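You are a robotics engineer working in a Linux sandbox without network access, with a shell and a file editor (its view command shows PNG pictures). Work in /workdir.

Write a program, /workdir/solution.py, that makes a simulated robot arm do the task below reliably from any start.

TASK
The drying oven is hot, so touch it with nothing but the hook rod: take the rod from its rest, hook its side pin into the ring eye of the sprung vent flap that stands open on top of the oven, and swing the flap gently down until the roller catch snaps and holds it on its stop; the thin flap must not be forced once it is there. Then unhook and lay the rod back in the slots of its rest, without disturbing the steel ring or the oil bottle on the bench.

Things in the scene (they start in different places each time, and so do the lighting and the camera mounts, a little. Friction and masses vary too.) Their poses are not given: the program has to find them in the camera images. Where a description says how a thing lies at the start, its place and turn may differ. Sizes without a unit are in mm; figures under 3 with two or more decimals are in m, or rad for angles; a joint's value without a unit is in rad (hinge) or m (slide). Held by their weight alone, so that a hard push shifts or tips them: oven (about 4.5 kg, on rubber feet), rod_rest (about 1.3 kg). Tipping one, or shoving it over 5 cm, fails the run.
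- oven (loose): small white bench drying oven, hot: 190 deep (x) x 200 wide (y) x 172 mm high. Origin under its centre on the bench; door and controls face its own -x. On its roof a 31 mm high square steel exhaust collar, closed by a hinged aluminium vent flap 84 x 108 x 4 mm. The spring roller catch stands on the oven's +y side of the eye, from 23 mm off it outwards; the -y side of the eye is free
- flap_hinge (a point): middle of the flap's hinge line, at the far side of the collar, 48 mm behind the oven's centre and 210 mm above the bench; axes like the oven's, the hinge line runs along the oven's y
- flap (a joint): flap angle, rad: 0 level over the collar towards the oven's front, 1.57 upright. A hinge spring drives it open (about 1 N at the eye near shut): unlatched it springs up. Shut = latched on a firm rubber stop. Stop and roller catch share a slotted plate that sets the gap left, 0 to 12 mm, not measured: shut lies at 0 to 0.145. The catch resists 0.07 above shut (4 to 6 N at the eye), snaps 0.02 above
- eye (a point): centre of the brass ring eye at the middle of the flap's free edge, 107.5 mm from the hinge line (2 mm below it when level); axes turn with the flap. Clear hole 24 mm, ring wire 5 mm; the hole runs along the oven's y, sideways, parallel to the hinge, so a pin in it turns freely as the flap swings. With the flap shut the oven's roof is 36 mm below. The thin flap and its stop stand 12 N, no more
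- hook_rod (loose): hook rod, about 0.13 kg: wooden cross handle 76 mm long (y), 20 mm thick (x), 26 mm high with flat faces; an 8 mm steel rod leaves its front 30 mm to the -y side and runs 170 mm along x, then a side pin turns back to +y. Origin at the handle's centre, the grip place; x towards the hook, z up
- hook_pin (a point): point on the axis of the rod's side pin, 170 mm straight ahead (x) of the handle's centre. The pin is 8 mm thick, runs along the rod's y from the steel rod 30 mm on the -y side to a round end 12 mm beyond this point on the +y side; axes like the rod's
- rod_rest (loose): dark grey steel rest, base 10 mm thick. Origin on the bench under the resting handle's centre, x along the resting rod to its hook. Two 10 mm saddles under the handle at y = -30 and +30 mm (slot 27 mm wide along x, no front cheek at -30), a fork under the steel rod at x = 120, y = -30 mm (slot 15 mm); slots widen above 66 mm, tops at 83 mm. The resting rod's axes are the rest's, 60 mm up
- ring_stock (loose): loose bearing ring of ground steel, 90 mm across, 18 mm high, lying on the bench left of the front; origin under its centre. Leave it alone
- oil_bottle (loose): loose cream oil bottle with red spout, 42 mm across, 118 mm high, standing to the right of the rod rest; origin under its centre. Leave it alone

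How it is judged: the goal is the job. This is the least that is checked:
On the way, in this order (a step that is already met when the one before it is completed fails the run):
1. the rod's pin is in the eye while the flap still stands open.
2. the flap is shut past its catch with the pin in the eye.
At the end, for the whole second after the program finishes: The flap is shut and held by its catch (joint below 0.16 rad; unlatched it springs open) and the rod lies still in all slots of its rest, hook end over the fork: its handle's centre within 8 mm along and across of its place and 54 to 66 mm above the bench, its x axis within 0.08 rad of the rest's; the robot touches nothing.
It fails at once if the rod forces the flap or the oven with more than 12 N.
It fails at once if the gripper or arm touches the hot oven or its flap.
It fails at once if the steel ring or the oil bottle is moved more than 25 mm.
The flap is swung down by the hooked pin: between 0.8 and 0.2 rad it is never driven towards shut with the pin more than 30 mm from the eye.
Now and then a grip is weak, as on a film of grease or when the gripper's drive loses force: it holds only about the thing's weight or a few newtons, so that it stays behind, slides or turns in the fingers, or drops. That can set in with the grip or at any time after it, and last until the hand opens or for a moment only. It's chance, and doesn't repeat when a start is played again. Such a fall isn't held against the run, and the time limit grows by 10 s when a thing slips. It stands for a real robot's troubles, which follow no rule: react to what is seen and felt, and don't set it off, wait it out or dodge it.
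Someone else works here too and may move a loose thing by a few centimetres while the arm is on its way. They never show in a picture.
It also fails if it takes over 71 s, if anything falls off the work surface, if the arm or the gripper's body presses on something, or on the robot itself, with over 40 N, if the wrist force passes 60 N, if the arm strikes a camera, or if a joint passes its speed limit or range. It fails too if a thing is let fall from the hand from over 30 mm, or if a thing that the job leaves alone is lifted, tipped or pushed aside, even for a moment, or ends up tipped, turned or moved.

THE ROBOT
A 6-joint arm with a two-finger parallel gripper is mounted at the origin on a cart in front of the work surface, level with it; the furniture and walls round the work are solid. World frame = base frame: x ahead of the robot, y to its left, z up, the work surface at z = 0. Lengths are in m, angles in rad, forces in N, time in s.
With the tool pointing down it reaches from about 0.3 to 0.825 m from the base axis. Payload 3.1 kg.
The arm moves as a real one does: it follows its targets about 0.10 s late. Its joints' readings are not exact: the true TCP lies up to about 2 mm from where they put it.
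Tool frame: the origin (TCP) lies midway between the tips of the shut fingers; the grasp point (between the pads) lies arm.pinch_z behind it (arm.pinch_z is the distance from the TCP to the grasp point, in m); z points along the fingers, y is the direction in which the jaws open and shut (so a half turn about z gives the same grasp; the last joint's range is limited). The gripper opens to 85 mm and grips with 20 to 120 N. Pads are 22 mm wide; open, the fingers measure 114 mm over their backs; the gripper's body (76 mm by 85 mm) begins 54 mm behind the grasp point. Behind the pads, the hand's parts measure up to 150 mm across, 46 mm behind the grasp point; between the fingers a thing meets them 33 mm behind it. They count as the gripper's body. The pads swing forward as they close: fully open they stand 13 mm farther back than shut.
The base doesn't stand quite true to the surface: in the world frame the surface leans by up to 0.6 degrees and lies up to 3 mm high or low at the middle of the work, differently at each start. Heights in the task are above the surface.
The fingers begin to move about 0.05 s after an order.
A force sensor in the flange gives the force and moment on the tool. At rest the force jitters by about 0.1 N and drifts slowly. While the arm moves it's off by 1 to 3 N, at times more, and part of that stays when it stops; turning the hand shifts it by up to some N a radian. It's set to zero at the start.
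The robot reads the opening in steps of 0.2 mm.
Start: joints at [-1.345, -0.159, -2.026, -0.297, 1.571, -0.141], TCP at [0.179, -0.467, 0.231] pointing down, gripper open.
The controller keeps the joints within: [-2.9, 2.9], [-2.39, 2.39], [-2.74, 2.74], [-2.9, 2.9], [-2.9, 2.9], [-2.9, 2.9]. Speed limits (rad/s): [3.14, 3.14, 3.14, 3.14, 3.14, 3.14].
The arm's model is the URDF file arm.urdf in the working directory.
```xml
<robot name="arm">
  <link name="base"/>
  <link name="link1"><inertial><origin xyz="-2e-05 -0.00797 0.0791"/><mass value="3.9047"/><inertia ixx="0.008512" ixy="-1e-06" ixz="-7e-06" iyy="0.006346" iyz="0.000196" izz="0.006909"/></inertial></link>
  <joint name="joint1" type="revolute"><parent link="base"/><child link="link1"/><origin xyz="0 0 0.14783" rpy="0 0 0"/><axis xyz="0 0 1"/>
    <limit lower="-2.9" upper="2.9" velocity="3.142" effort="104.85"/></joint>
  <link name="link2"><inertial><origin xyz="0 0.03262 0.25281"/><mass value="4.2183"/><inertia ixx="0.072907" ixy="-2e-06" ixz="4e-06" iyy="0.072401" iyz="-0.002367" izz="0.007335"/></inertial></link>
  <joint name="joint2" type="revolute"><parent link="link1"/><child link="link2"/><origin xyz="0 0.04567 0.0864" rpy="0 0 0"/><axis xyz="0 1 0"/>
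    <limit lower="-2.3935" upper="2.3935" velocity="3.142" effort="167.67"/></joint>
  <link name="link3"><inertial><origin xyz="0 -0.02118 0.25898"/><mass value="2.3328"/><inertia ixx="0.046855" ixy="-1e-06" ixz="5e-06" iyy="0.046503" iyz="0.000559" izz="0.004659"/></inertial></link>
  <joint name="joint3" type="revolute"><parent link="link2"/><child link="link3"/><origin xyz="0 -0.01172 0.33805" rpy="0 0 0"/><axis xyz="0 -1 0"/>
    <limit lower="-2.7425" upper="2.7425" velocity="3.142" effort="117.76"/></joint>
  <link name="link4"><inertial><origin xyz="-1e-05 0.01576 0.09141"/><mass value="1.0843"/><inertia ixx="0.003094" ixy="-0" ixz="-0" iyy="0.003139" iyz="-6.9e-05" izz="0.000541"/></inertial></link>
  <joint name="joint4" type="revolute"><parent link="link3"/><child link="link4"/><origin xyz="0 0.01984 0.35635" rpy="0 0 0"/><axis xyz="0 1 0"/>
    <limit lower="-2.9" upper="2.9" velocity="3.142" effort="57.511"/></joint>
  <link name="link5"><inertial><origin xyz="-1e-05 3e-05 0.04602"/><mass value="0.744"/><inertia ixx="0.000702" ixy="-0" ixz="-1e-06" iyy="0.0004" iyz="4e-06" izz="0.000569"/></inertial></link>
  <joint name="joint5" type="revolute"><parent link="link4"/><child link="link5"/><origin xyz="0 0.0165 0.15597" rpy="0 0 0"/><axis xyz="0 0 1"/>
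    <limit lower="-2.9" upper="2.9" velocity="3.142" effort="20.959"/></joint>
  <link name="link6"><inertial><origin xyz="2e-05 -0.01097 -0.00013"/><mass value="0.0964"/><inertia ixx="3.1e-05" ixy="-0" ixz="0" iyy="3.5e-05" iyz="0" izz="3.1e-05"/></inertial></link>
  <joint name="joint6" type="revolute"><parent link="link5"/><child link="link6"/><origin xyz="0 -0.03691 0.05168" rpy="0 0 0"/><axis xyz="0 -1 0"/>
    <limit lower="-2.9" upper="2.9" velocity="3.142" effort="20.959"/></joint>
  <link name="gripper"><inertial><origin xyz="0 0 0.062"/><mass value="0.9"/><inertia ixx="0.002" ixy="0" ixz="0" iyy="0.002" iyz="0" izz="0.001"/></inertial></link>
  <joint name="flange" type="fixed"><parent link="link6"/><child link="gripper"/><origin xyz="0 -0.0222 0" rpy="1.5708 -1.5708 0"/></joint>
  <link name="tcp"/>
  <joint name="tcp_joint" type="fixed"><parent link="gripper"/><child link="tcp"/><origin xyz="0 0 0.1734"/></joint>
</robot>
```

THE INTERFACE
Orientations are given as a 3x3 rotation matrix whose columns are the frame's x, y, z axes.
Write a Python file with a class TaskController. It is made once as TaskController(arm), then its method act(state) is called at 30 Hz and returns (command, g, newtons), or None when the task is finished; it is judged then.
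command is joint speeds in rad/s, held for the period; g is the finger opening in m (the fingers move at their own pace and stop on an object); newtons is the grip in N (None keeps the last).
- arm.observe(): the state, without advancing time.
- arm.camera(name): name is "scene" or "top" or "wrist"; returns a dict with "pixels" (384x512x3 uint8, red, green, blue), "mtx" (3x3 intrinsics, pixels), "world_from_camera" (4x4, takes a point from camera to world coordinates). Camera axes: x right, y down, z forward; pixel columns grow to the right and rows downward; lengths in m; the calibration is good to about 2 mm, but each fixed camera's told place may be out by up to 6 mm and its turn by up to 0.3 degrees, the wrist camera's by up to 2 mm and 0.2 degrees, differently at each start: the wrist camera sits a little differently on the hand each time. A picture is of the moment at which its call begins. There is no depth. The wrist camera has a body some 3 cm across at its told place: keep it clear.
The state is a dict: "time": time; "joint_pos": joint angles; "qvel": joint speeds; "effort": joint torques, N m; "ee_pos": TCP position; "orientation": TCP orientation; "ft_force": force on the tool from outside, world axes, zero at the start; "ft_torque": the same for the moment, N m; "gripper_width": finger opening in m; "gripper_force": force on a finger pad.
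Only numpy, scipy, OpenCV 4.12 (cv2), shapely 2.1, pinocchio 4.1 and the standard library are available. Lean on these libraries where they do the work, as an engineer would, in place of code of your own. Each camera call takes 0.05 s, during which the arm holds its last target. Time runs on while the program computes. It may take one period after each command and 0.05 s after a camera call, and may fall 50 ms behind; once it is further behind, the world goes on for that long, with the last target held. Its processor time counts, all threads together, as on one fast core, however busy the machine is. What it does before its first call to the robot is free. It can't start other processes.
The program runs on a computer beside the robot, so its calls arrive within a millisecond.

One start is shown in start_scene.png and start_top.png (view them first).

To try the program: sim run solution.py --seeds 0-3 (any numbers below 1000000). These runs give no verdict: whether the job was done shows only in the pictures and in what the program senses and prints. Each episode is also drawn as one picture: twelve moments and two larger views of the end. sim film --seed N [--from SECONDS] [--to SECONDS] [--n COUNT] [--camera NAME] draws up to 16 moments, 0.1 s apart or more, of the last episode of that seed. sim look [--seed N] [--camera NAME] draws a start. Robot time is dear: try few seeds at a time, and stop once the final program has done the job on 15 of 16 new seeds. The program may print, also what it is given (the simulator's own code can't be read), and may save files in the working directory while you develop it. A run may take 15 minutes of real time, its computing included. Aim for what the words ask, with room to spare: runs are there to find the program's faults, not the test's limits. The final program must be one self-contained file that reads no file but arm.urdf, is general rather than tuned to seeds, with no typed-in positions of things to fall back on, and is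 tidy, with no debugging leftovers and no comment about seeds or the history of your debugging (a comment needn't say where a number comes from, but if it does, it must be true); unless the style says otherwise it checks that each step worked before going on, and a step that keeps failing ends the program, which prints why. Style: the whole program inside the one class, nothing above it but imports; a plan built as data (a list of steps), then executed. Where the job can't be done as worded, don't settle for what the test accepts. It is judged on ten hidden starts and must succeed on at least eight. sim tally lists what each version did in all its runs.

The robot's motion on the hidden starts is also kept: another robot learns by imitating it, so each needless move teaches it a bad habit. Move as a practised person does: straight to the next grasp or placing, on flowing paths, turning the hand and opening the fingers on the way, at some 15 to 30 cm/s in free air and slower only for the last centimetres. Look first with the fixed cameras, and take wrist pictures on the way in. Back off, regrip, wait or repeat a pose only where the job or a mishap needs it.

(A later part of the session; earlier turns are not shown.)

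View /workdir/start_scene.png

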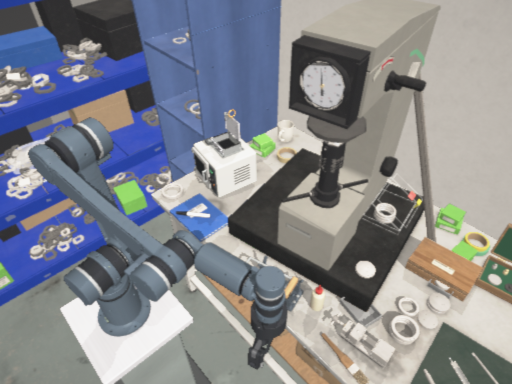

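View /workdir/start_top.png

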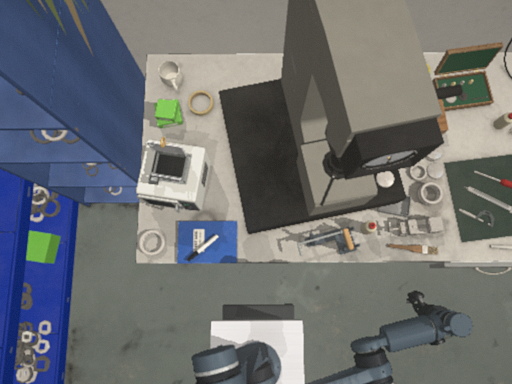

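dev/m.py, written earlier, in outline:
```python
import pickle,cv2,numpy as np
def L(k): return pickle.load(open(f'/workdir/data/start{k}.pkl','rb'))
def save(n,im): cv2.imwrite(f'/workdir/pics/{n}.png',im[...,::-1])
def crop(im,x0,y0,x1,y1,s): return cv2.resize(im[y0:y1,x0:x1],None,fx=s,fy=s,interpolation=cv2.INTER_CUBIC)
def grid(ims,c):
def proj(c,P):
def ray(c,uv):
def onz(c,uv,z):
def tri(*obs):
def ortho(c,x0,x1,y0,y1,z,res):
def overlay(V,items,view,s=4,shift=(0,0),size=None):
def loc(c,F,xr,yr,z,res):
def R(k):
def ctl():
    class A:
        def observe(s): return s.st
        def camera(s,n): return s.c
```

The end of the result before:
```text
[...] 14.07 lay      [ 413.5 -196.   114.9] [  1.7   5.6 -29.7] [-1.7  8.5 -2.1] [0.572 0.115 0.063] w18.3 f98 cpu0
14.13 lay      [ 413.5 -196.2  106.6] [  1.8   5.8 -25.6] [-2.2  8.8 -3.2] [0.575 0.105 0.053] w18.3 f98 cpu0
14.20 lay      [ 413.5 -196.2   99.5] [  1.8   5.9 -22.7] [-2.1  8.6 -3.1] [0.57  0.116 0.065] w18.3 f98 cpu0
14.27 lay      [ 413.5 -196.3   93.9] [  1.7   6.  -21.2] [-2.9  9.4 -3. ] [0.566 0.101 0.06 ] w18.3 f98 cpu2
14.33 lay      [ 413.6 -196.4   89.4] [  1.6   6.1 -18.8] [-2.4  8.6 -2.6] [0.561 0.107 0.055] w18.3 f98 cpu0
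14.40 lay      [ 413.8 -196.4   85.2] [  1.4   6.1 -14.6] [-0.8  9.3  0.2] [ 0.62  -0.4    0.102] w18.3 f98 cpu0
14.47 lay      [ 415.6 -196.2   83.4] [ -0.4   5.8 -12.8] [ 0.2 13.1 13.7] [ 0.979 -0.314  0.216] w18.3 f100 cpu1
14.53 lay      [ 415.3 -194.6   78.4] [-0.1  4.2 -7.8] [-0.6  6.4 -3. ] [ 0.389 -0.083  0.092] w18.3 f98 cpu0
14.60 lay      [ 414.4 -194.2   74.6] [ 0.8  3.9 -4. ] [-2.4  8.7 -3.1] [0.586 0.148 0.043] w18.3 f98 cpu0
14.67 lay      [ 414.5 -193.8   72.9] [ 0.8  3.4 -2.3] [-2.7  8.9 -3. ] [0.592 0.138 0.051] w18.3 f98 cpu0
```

View /workdir/pics/a.png

View /workdir/pics/film_19_0.png

```bash
cd /workdir/dev; cat > t7.py <<'E'
from m import *
import sys
r=R(int(sys.argv[1]));T=np.array([t[0]['time'] for t in r['ticks']]);Q=np.array([t[3] for t in r['ticks']]);M=np.array([t[0]['joint_pos'] for t in r['ticks']])
for lag in (2,3,3.5,4,4.5,5):
    D=np.array([np.interp(np.arange(len(T))-lag,np.arange(len(T)),Q[:,j]) for j in range(6)]).T
    print(lag,(M-D).std(0)*1e3)
D=np.array([np.interp(np.arange(len(T))-4,np.arange(len(T)),Q[:,j]) for j in range(6)]).T
V=np.gradient(D,axis=0)*30
for i in range(0,len(T),4): print('%.2f %-9s'%(T[i],r['ticks'][i][1]),((M-D)[i]*1e3).round(1),V[i].round(2))
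E
python3 t7.py 0
```

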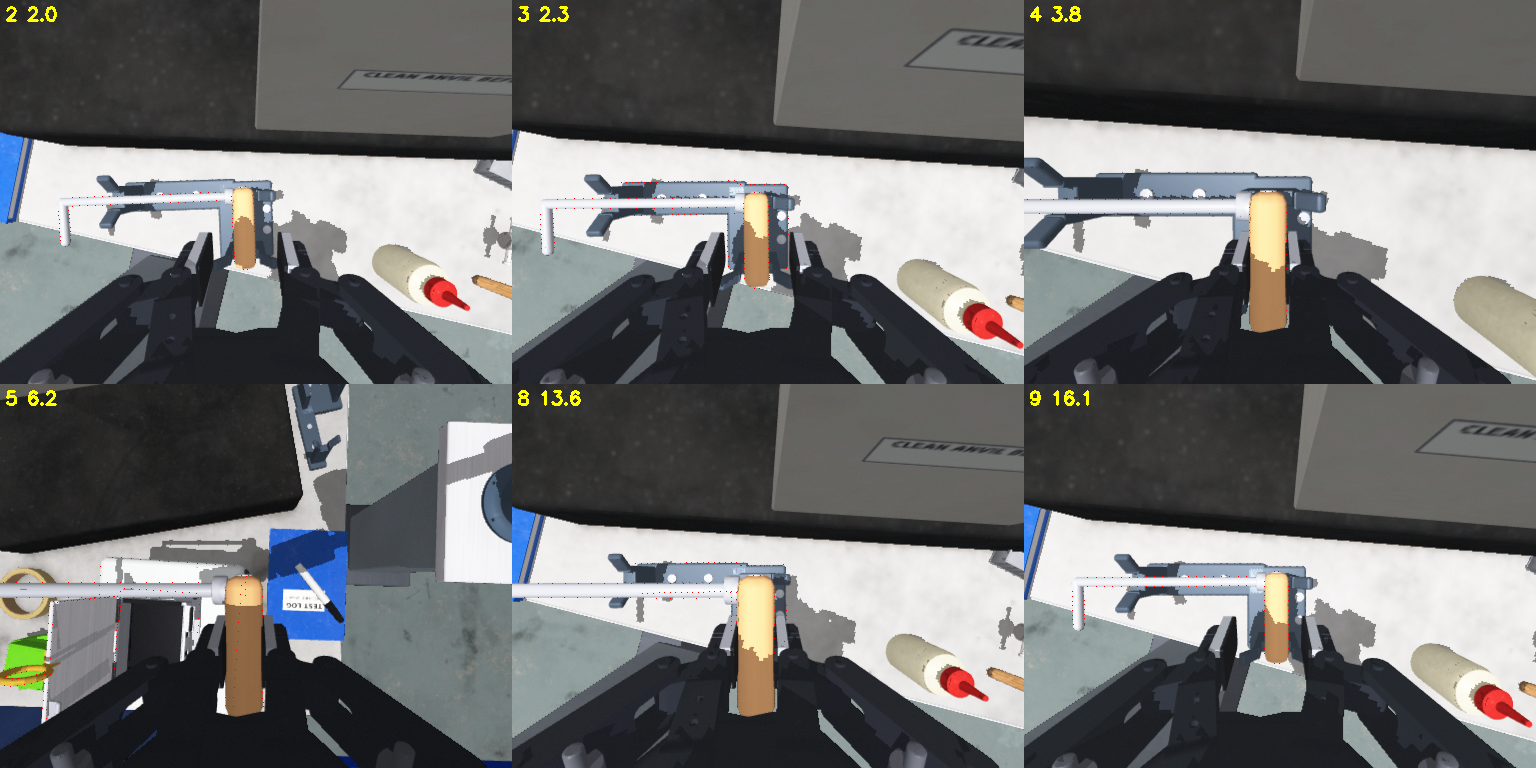

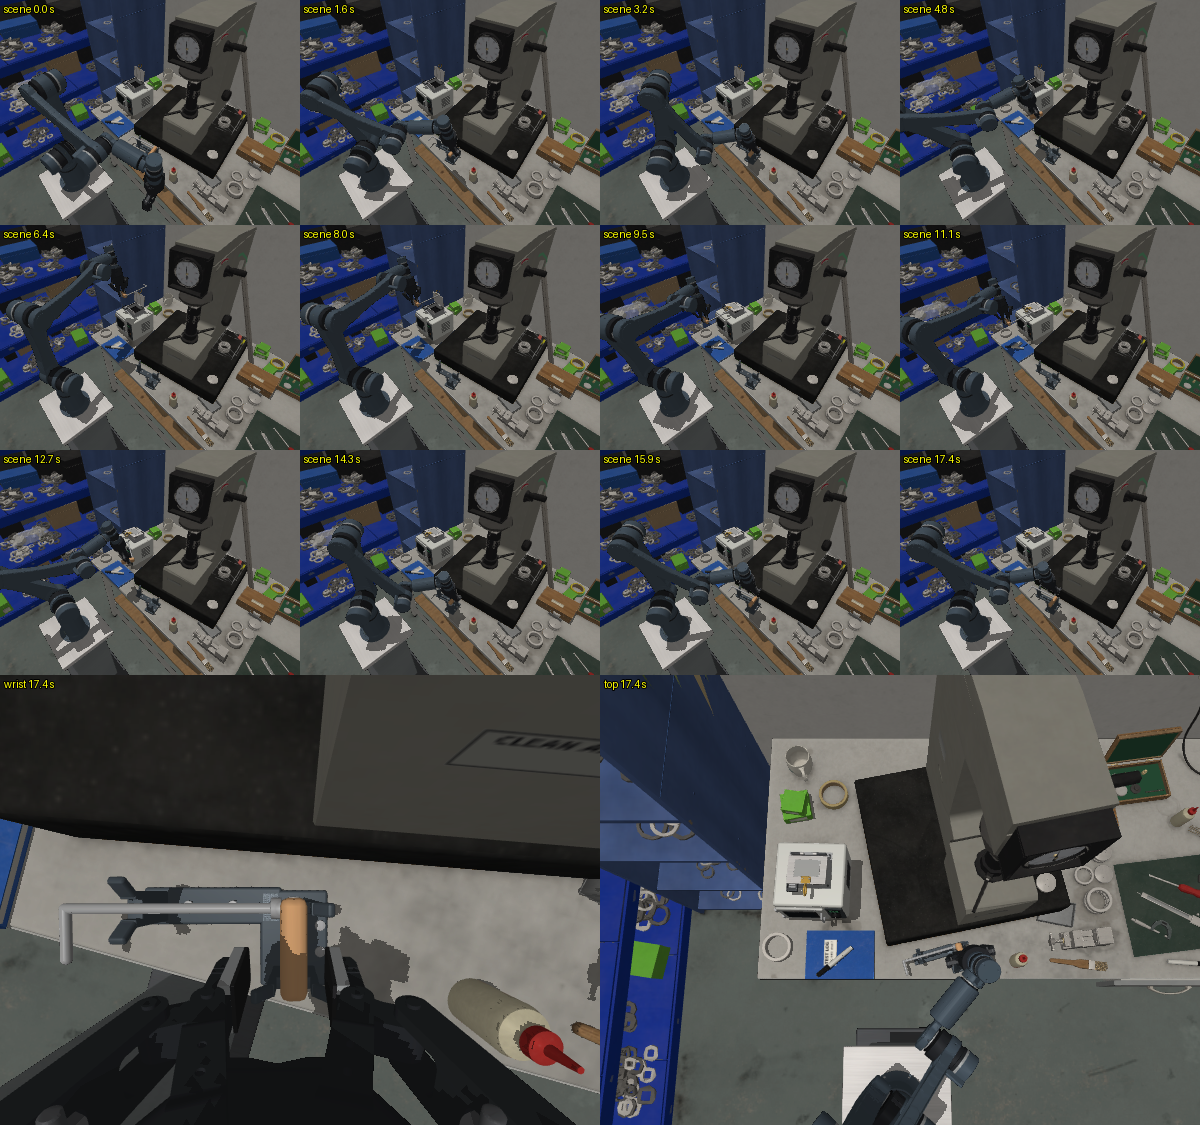

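```text
2 [20.8183 21.5986 22.5856 23.8263 12.1098 41.6229]
3 [10.4686 10.3367 12.0517 11.066   7.2757 16.4521]
3.5 [5.8721 5.4473 7.1701 5.3632 5.307  4.4062]
4 [4.1314 4.6559 4.1911 4.7711 4.3212 9.4605]
4.5 [ 7.6085  9.0553  6.5473 10.098   4.8644 21.8813]
5 [12.5062 14.5429 11.3206 16.3971  6.6281 34.4881]
0.00 reach     [ 0.8  0.6 -0.2  8.   2.9  0.2] [0. 0. 0. 0. 0. 0.]
0.38 reach     [ 0.8 -0.2 -0.2  8.1  2.9  0.2] [ 0.01 -0.01 -0.01 -0.01  0.   -0.02]
0.52 reach     [-4.1 -4.6  1.2  1.  -5.6 -7.6] [ 0.17 -0.19 -0.27 -0.14  0.07 -0.32]
0.65 reach     [-1.2 -4.8 -0.2  1.7 -4.6 -8.2] [ 0.34 -0.34 -0.49 -0.26  0.15 -0.59]
0.78 reach     [-0.7 -4.2  1.2  2.4 -4.8 -6.4] [ 0.38 -0.3  -0.46 -0.26  0.15 -0.59]
0.92 reach     [-0.2 -3.8  1.8  2.3 -4.9 -6. ] [ 0.4  -0.25 -0.41 -0.26  0.15 -0.56]
1.05 reach     [ 0.1 -3.2  2.4  2.1 -5.  -5.7] [ 0.42 -0.2  -0.37 -0.28  0.15 -0.54]
1.18 reach     [ 0.4 -2.4  3.   1.7 -5.1 -5.4] [ 0.45 -0.13 -0.32 -0.3   0.15 -0.52]
1.32 reach     [ 0.6 -1.5  3.6  1.2 -5.2 -5.2] [ 0.46 -0.05 -0.27 -0.32  0.14 -0.5 ]
1.45 reach     [ 0.7 -1.6  4.1  1.  -5.3 -5.1] [ 0.48  0.03 -0.23 -0.36  0.14 -0.49]
1.58 reach     [ 0.9 -4.6  5.1  0.2 -5.4 -5. ] [ 0.49  0.12 -0.17 -0.39  0.13 -0.47]
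1.72 reach     [ 0.9 -4.   5.8 -0.1 -5.5 -5. ] [ 0.5   0.21 -0.12 -0.43  0.13 -0.47]
1.85 reach     [ 0.7 -2.9  6.6 -0.4 -5.7 -4.7] [ 0.5   0.3  -0.06 -0.45  0.12 -0.47]
1.98 reach     [ 4.8 -2.4  5.6 -1.7 -6.8  0.2] [ 0.33  0.37 -0.07 -0.5   0.08 -0.31]
2.17 reach     [ 3.7  1.8  3.5 -9.  -6.5  1.2] [ 0.05  0.41 -0.16 -0.57  0.01 -0.05]
2.30 reach     [ 3.5 -0.6  4.7 -3.1 -7.   0.3] [-0.01  0.45 -0.16 -0.6   0.   -0.03]
2.48 reach     [ 6.   4.1  4.3 -9.8 -6.6 -0.7] [-0.03  0.49 -0.14 -0.62  0.01 -0.07]
2.62 reach     [ 7.9 -0.9  5.9 -1.  -6.7  0.9] [-0.02  0.48 -0.1  -0.57  0.01 -0.05]
2.75 reach     [ 8.3 -2.5  6.4  1.6 -6.8  1.4] [-0.01  0.38 -0.04 -0.43  0.   -0.  ]
2.88 reach     [ 8.4 -3.1  6.6  2.2 -6.7  1. ] [-0.    0.3  -0.02 -0.32 -0.    0.  ]
3.02 reach     [ 8.1 -3.   6.3  1.4 -5.5  0.9] [ 0.    0.27 -0.01 -0.29 -0.   -0.  ]
3.15 grip      [ 5.  -3.   3.3  2.9 -3.3  0.9] [-0.    0.14 -0.   -0.15  0.    0.  ]
3.28 grip      [ 2.4 -1.8  1.6  2.1 -1.9  0.1] [ 0.    0.01 -0.   -0.01  0.    0.  ]
3.42 grip      [ 0.9 -1.2  1.3  0.2  0.7  0.7] [ 0. -0.  0.  0.  0.  0.]
3.55 lift      [ 0.3 -0.9  1.2 -0.1  2.1  0.7] [ 0. -0.  0.  0. -0.  0.]
3.68 lift      [-0.4 -1.  -0.6  4.8 -1.3 -0.1] [ 0.   -0.24  0.01  0.25 -0.   -0.  ]
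3.87 carry     [ -0.6 -32.5  -3.1  36.6  -1.2  -0.1] [-0.   -0.69  0.05  0.74  0.   -0.  ]
4.00 carry     [-6.2 -8.8 -8.8 15.6 -1.   1. ] [ 0.04 -1.    0.14  1.11 -0.02  0.11]
4.13 carry     [ -7.7  -5.  -10.9   0.9  -3.1  14.4] [ 0.31 -0.92  0.01  0.76 -0.13  0.79]
4.27 carry     [-7.4 -4.7 -4.9  2.6 -3.7 13.6] [ 0.5  -0.79 -0.05  0.5  -0.24  1.22]
4.40 carry     [-7.  -3.8 -6.   4.3 -3.9 12.3] [ 0.55 -0.7   0.06  0.56 -0.29  1.26]
4.53 carry     [-6.4 -1.9 -8.   5.  -4.3 12.5] [ 0.59 -0.57  0.18  0.59 -0.33  1.28]
4.67 carry     [-6.1 -0.1 -6.8  5.1 -4.5 12.7] [ 0.63 -0.42  0.29  0.61 -0.36  1.31]
4.80 carry     [-5.9  1.8 -5.6  5.2 -4.5 12.9] [ 0.65 -0.26  0.4   0.62 -0.38  1.32]
4.93 carry     [-5.9  3.7 -4.4  5.4 -4.2 13. ] [ 0.66 -0.1   0.5   0.64 -0.38  1.33]
5.07 carry     [-5.9  4.7 -4.3  1.8  3.  15. ] [ 0.66  0.12  0.57  0.56 -0.39  1.39]
5.20 carry     [-0.1  6.1 -3.7 -1.1  3.1 16.7] [ 0.62  0.44  0.56  0.32 -0.39  1.53]
5.33 carry     [ 0.6  6.  -3.   2.5  4.4 15.3] [ 0.55  0.55  0.62  0.35 -0.34  1.53]
5.47 carry     [ 0.2  6.5 -2.   4.   5.8 14.6] [ 0.48  0.58  0.71  0.46 -0.27  1.49]
5.60 carry     [-0.6  7.1 -1.   5.   6.9 14. ] [ 0.42  0.61  0.79  0.55 -0.2   1.45]
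5.73 carry     [-1.4  7.7  0.   5.7  8.  13.4] [ 0.36  0.63  0.87  0.62 -0.13  1.4 ]
5.87 carry     [-2.   8.3  1.1  6.1  8.9 12.9] [ 0.31  0.66  0.94  0.67 -0.06  1.36]
6.00 carry     [-2.5  8.9  2.2  6.5  9.5 12.3] [0.26 0.69 1.02 0.71 0.01 1.31]
6.13 carry     [-3.3  8.3  1.2  5.   6.   8.9] [0.22 0.7  1.07 0.72 0.06 1.23]
6.42 hook      [-1.3 11.8  9.5 10.2  5.3 16.6] [0.1  0.38 0.59 0.38 0.05 0.62]
6.55 hook      [-2.5 -1.8 -8.  -3.6  1.9 -2.7] [ 0.01  0.01 -0.06 -0.05  0.01  0.04]
6.68 hook      [-0.7  2.6 -0.8 -3.1  0.5 -0.5] [ 0.02 -0.06 -0.37 -0.31  0.02  0.02]
6.82 hook      [-0.3  7.4 -0.8 -0.4  0.7 -0.5] [ 0.03 -0.06 -0.43 -0.38  0.03  0.03]
6.95 hook      [-0.2  8.2  0.8  0.8  0.6 -0.6] [ 0.03 -0.03 -0.39 -0.35  0.03  0.03]
7.08 hook      [-0.2  8.5  2.7  2.6  0.2 -0.4] [ 0.02  0.01 -0.23 -0.23  0.01  0.02]
7.22 hook      [0.5 4.9 3.  2.8 0.1 0.8] [ 0.04  0.05 -0.05 -0.09  0.01  0.04]
7.35 hook      [ 0.8 -3.1 -1.   1.4 -0.1  1.4] [0.09 0.09 0.1  0.03 0.01 0.09]
7.48 hook      [ 1.2 -1.9 -4.2 -3.8  0.   1.3] [0.09 0.1  0.13 0.05 0.01 0.1 ]
7.62 swing     [ 1.2 -0.8 -1.8 -2.1  0.   0.9] [0.08 0.09 0.12 0.05 0.01 0.09]
7.75 swing     [ 1.3 -1.9 -3.5 -1.2 -0.1  0.8] [ 0.05 -0.05 -0.04  0.02  0.01  0.06]
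7.88 swing     [-1.   0.2 -0.8 -1.2  0.   2.1] [ 0.1  -0.33 -0.35  0.    0.01  0.1 ]
8.02 swing     [-7.7  0.2  0.4  1.4 -0.7  2. ] [ 0.13 -0.39 -0.48 -0.05  0.02  0.13]
8.15 swing     [-6.6  0.3  0.1  3.1 -0.4  2. ] [ 0.13 -0.36 -0.52 -0.12  0.02  0.13]
8.28 swing     [-6.6  0.7  0.1  2.  -0.5  1.8] [ 0.12 -0.31 -0.53 -0.2   0.02  0.12]
8.42 swing     [-6.8  1.5  0.4  1.1 -0.6  1.6] [ 0.11 -0.23 -0.53 -0.27  0.02  0.11]
8.55 latch     [-6.9  2.5  0.9  0.2 -0.6  1.3] [ 0.09 -0.14 -0.51 -0.34  0.01  0.09]
8.68 latch     [-5.9  3.9  3.   1.7 -0.7  0.7] [ 0.06 -0.04 -0.43 -0.37  0.01  0.06]
8.82 latch     [-2.4  4.1  5.7  5.4 -0.5  0.1] [ 0.02  0.01 -0.17 -0.17  0.    0.02]
8.95 latch     [ 0.8  2.3  3.3  2.4 -0.4  0.1] [ 0.    0.01 -0.04 -0.04  0.    0.  ]
9.08 latch     [ 0.7  1.1  1.4  0.7 -0.3  0. ] [ 0.    0.01 -0.03 -0.04  0.    0.  ]
9.22 latch     [ 0.4  0.3  0.3  0.2 -0.3  0. ] [ 0.    0.01 -0.03 -0.04  0.    0.  ]
9.35 latch     [ 0.2 -0.7 -0.2 -0.1 -0.2  0. ] [ 0.    0.01 -0.03 -0.04  0.    0.  ]
9.48 latch     [ 0.1 -1.8 -0.4 -0.2 -0.2  0. ] [ 0.    0.01 -0.03 -0.04  0.    0.  ]
9.62 latch     [ 0.  -2.9 -0.6 -0.3 -0.2  0.1] [ 0.    0.01 -0.03 -0.04  0.    0.  ]
9.75 latch     [ 0.2 -3.  -0.2 -1.  -0.4  2.1] [ 0.    0.01 -0.03 -0.04  0.    0.  ]
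9.88 latch     [ 1.2 -2.   0.3 -1.6 -6.5  2.5] [ 0.    0.01 -0.03 -0.04  0.    0.  ]
10.02 latch     [ 0.6 -0.1 -0.9  0.3  2.3  2.3] [ 0.    0.01 -0.03 -0.04  0.    0.  ]
10.15 latch     [ 0.8  0.2 -0.3  0.3  2.2  2.4] [ 0. -0. -0. -0. -0.  0.]
10.28 unhook    [ 0.8  0.3 -0.2  0.1  2.2  2.4] [ 0.  0.  0. -0. -0. -0.]
10.42 unhook    [ 0.8  0.3 -0.3  0.1  1.9  1.3] [-0.   -0.    0.    0.01 -0.   -0.  ]
10.55 unhook    [ 1.1  1.7 -4.  -3.4 -0.3  0. ] [-0.01 -0.03  0.06  0.09 -0.   -0.01]
10.68 unhook    [ 1.4  4.1 -7.1 -2.6  0.7 -1.3] [-0.05 -0.08  0.01  0.07 -0.01 -0.05]
10.82 unhook    [ 0.3  2.9  0.4 -0.9  3.3 -1.8] [-0.09 -0.11 -0.11 -0.02 -0.01 -0.1 ]
10.95 unhook    [-0.7  0.7  1.6  3.   1.7 -1.6] [-0.1  -0.11 -0.11 -0.03 -0.02 -0.1 ]
11.08 unhook    [-0.9 -0.7  0.6  6.   0.9 -0.9] [-0.09 -0.12 -0.09  0.01 -0.01 -0.09]
11.22 unhook    [-2.  -3.4  0.5  3.   0.4  0.6] [-0.01 -0.21  0.06  0.27 -0.   -0.01]
11.35 bring back [-6.4 -2.8 -6.6  4.   0.1 -1.7] [ 0.03 -0.24  0.17  0.41  0.    0.03]
11.48 bring back [-9.4 -4.3 -8.9 -1.6 -0.1 -6.2] [ 0.   -0.24  0.12  0.33 -0.01 -0.09]
11.62 bring back [ -2.7  -8.1  -7.3  -6.9  -1.1 -21.9] [-0.19 -0.36 -0.33 -0.2  -0.11 -0.88]
11.75 bring back [ -3.3  -7.2  -6.2  -4.3  -0.5 -21.3] [-0.34 -0.43 -0.59 -0.55 -0.12 -1.38]
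11.88 bring back [ -3.8  -6.8  -5.2  -3.3   0.6 -20.2] [-0.39 -0.42 -0.58 -0.59 -0.05 -1.45]
12.02 bring back [ -4.5  -6.6  -4.7  -3.3   0.6 -20.7] [-0.44 -0.38 -0.56 -0.62  0.03 -1.5 ]
12.15 bring back [ -5.2  -6.2  -4.   -3.   -1.1 -21.2] [-0.5  -0.34 -0.51 -0.62  0.12 -1.55]
12.28 bring back [ -5.9  -5.6  -3.1  -2.3   0.  -21.6] [-0.55 -0.28 -0.46 -0.6   0.21 -1.59]
12.42 bring back [ -6.5  -4.8  -2.1  -1.3   1.1 -21.8] [-0.6  -0.21 -0.38 -0.55  0.3  -1.61]
12.55 bring back [ -7.1  -4.   -1.   -0.1   1.9 -21.9] [-0.65 -0.13 -0.3  -0.47  0.38 -1.62]
12.68 bring back [ -9.2  -3.1  -1.4  -1.2   2.9 -23.4] [-0.75 -0.05 -0.28 -0.45  0.46 -1.67]
12.82 bring back [-10.3  -3.9  -0.8  -0.8   3.2 -24.1] [-0.88  0.08 -0.28 -0.47  0.53 -1.75]
12.95 bring back [ -9.5  -3.6   1.7   1.4   2.5 -23.2] [-0.89  0.24 -0.15 -0.38  0.54 -1.75]
13.08 bring back [ -8.6  -2.    3.6   3.1  -5.6 -22.5] [-0.84  0.39 -0.01 -0.27  0.51 -1.71]
13.22 bring back [ -8.1  -0.5  -2.9   5.3  -7.  -21.8] [-0.77  0.52  0.13 -0.14  0.45 -1.66]
13.35 bring back [ -6.6   0.2  -2.5   5.8  -8.7 -19.8] [-0.68  0.6   0.27 -0.02  0.36 -1.6 ]
13.48 bring back [-10.5  -1.7  -6.5  -0.8 -13.2  -3.3] [-0.4   0.56  0.18 -0.14  0.19 -1.03]
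13.62 lay       [ -7.   -2.1  -4.5  -4.9 -13.9   4.6] [-0.05  0.44 -0.14 -0.54  0.02 -0.14]
13.80 lay       [ -5.5   0.3   0.8  -7.6 -12.5  -0.4] [ 0.    0.47 -0.16 -0.63 -0.    0.  ]
13.93 lay       [ -5.   -0.8   1.8  -2.6 -10.7  -0.7] [ 0.02  0.51 -0.11 -0.61 -0.03  0.  ]
14.07 lay       [-7.7 -0.8  2.3 -1.5 -9.1 -1.3] [ 0.03  0.53 -0.06 -0.56 -0.06  0.01]
14.20 lay       [-8.8 -3.4  2.4  1.5 -8.1 -1.8] [ 0.02  0.42 -0.04 -0.44 -0.03  0.  ]
14.33 lay       [-9.  -4.   2.6  1.7 -8.  -2. ] [ 0.    0.29 -0.03 -0.32 -0.    0.  ]
14.47 lay       [-5.6 -6.1  4.1 -2.  -8.1 -2.3] [ 0.    0.28 -0.02 -0.3  -0.    0.  ]
14.60 lay       [-3.8 -6.3  2.3  4.7 -8.4 -2. ] [ 0.    0.15 -0.01 -0.16 -0.    0.  ]
14.73 let go    [-2.3 -4.1  1.3  3.  -6.1 -2. ] [ 0.    0.01 -0.   -0.01  0.    0.  ]
14.87 let go    [-1.  -1.9  1.   0.7 -3.2 -2. ] [-0. -0.  0.  0.  0.  0.]
15.00 let go    [-0.3 -0.7  0.9  0.6 -1.9 -2. ] [ 0.  0.  0.  0.  0. -0.]
15.13 let go    [-0.  -0.3 -0.1  0.6 -1.2 -0.7] [ 0. -0.  0.  0.  0. -0.]
15.27 let go    [-0.2 -0.9 -0.6  3.  -0.9 -0.4] [-0.   -0.23  0.01  0.24  0.   -0.  ]
15.40 let go    [-0.2 -3.8 -4.3  7.  -0.9 -0.4] [-0.   -0.59  0.05  0.64 -0.   -0.  ]
15.53 let go    [-0.2 -2.4 -6.8  4.6 -0.9 -0.4] [-0.   -0.6   0.09  0.69  0.    0.  ]
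15.67 let go    [-0.1 -2.  -6.7  4.  -0.9 -0.4] [-0.   -0.55  0.13  0.68  0.   -0.  ]
15.80 let go    [-0.1  1.3 -7.4 -1.6 -0.9 -0.4] [ 0.   -0.4   0.13  0.53  0.    0.  ]
15.93 let go    [-0.   4.4 -8.  -6.1 -0.9 -0.4] [ 0.   -0.09  0.03  0.13  0.   -0.  ]
16.07 let go    [-0.   2.9 -4.9 -2.3 -0.2 -0.4] [0. 0. 0. 0. 0. 0.]
```

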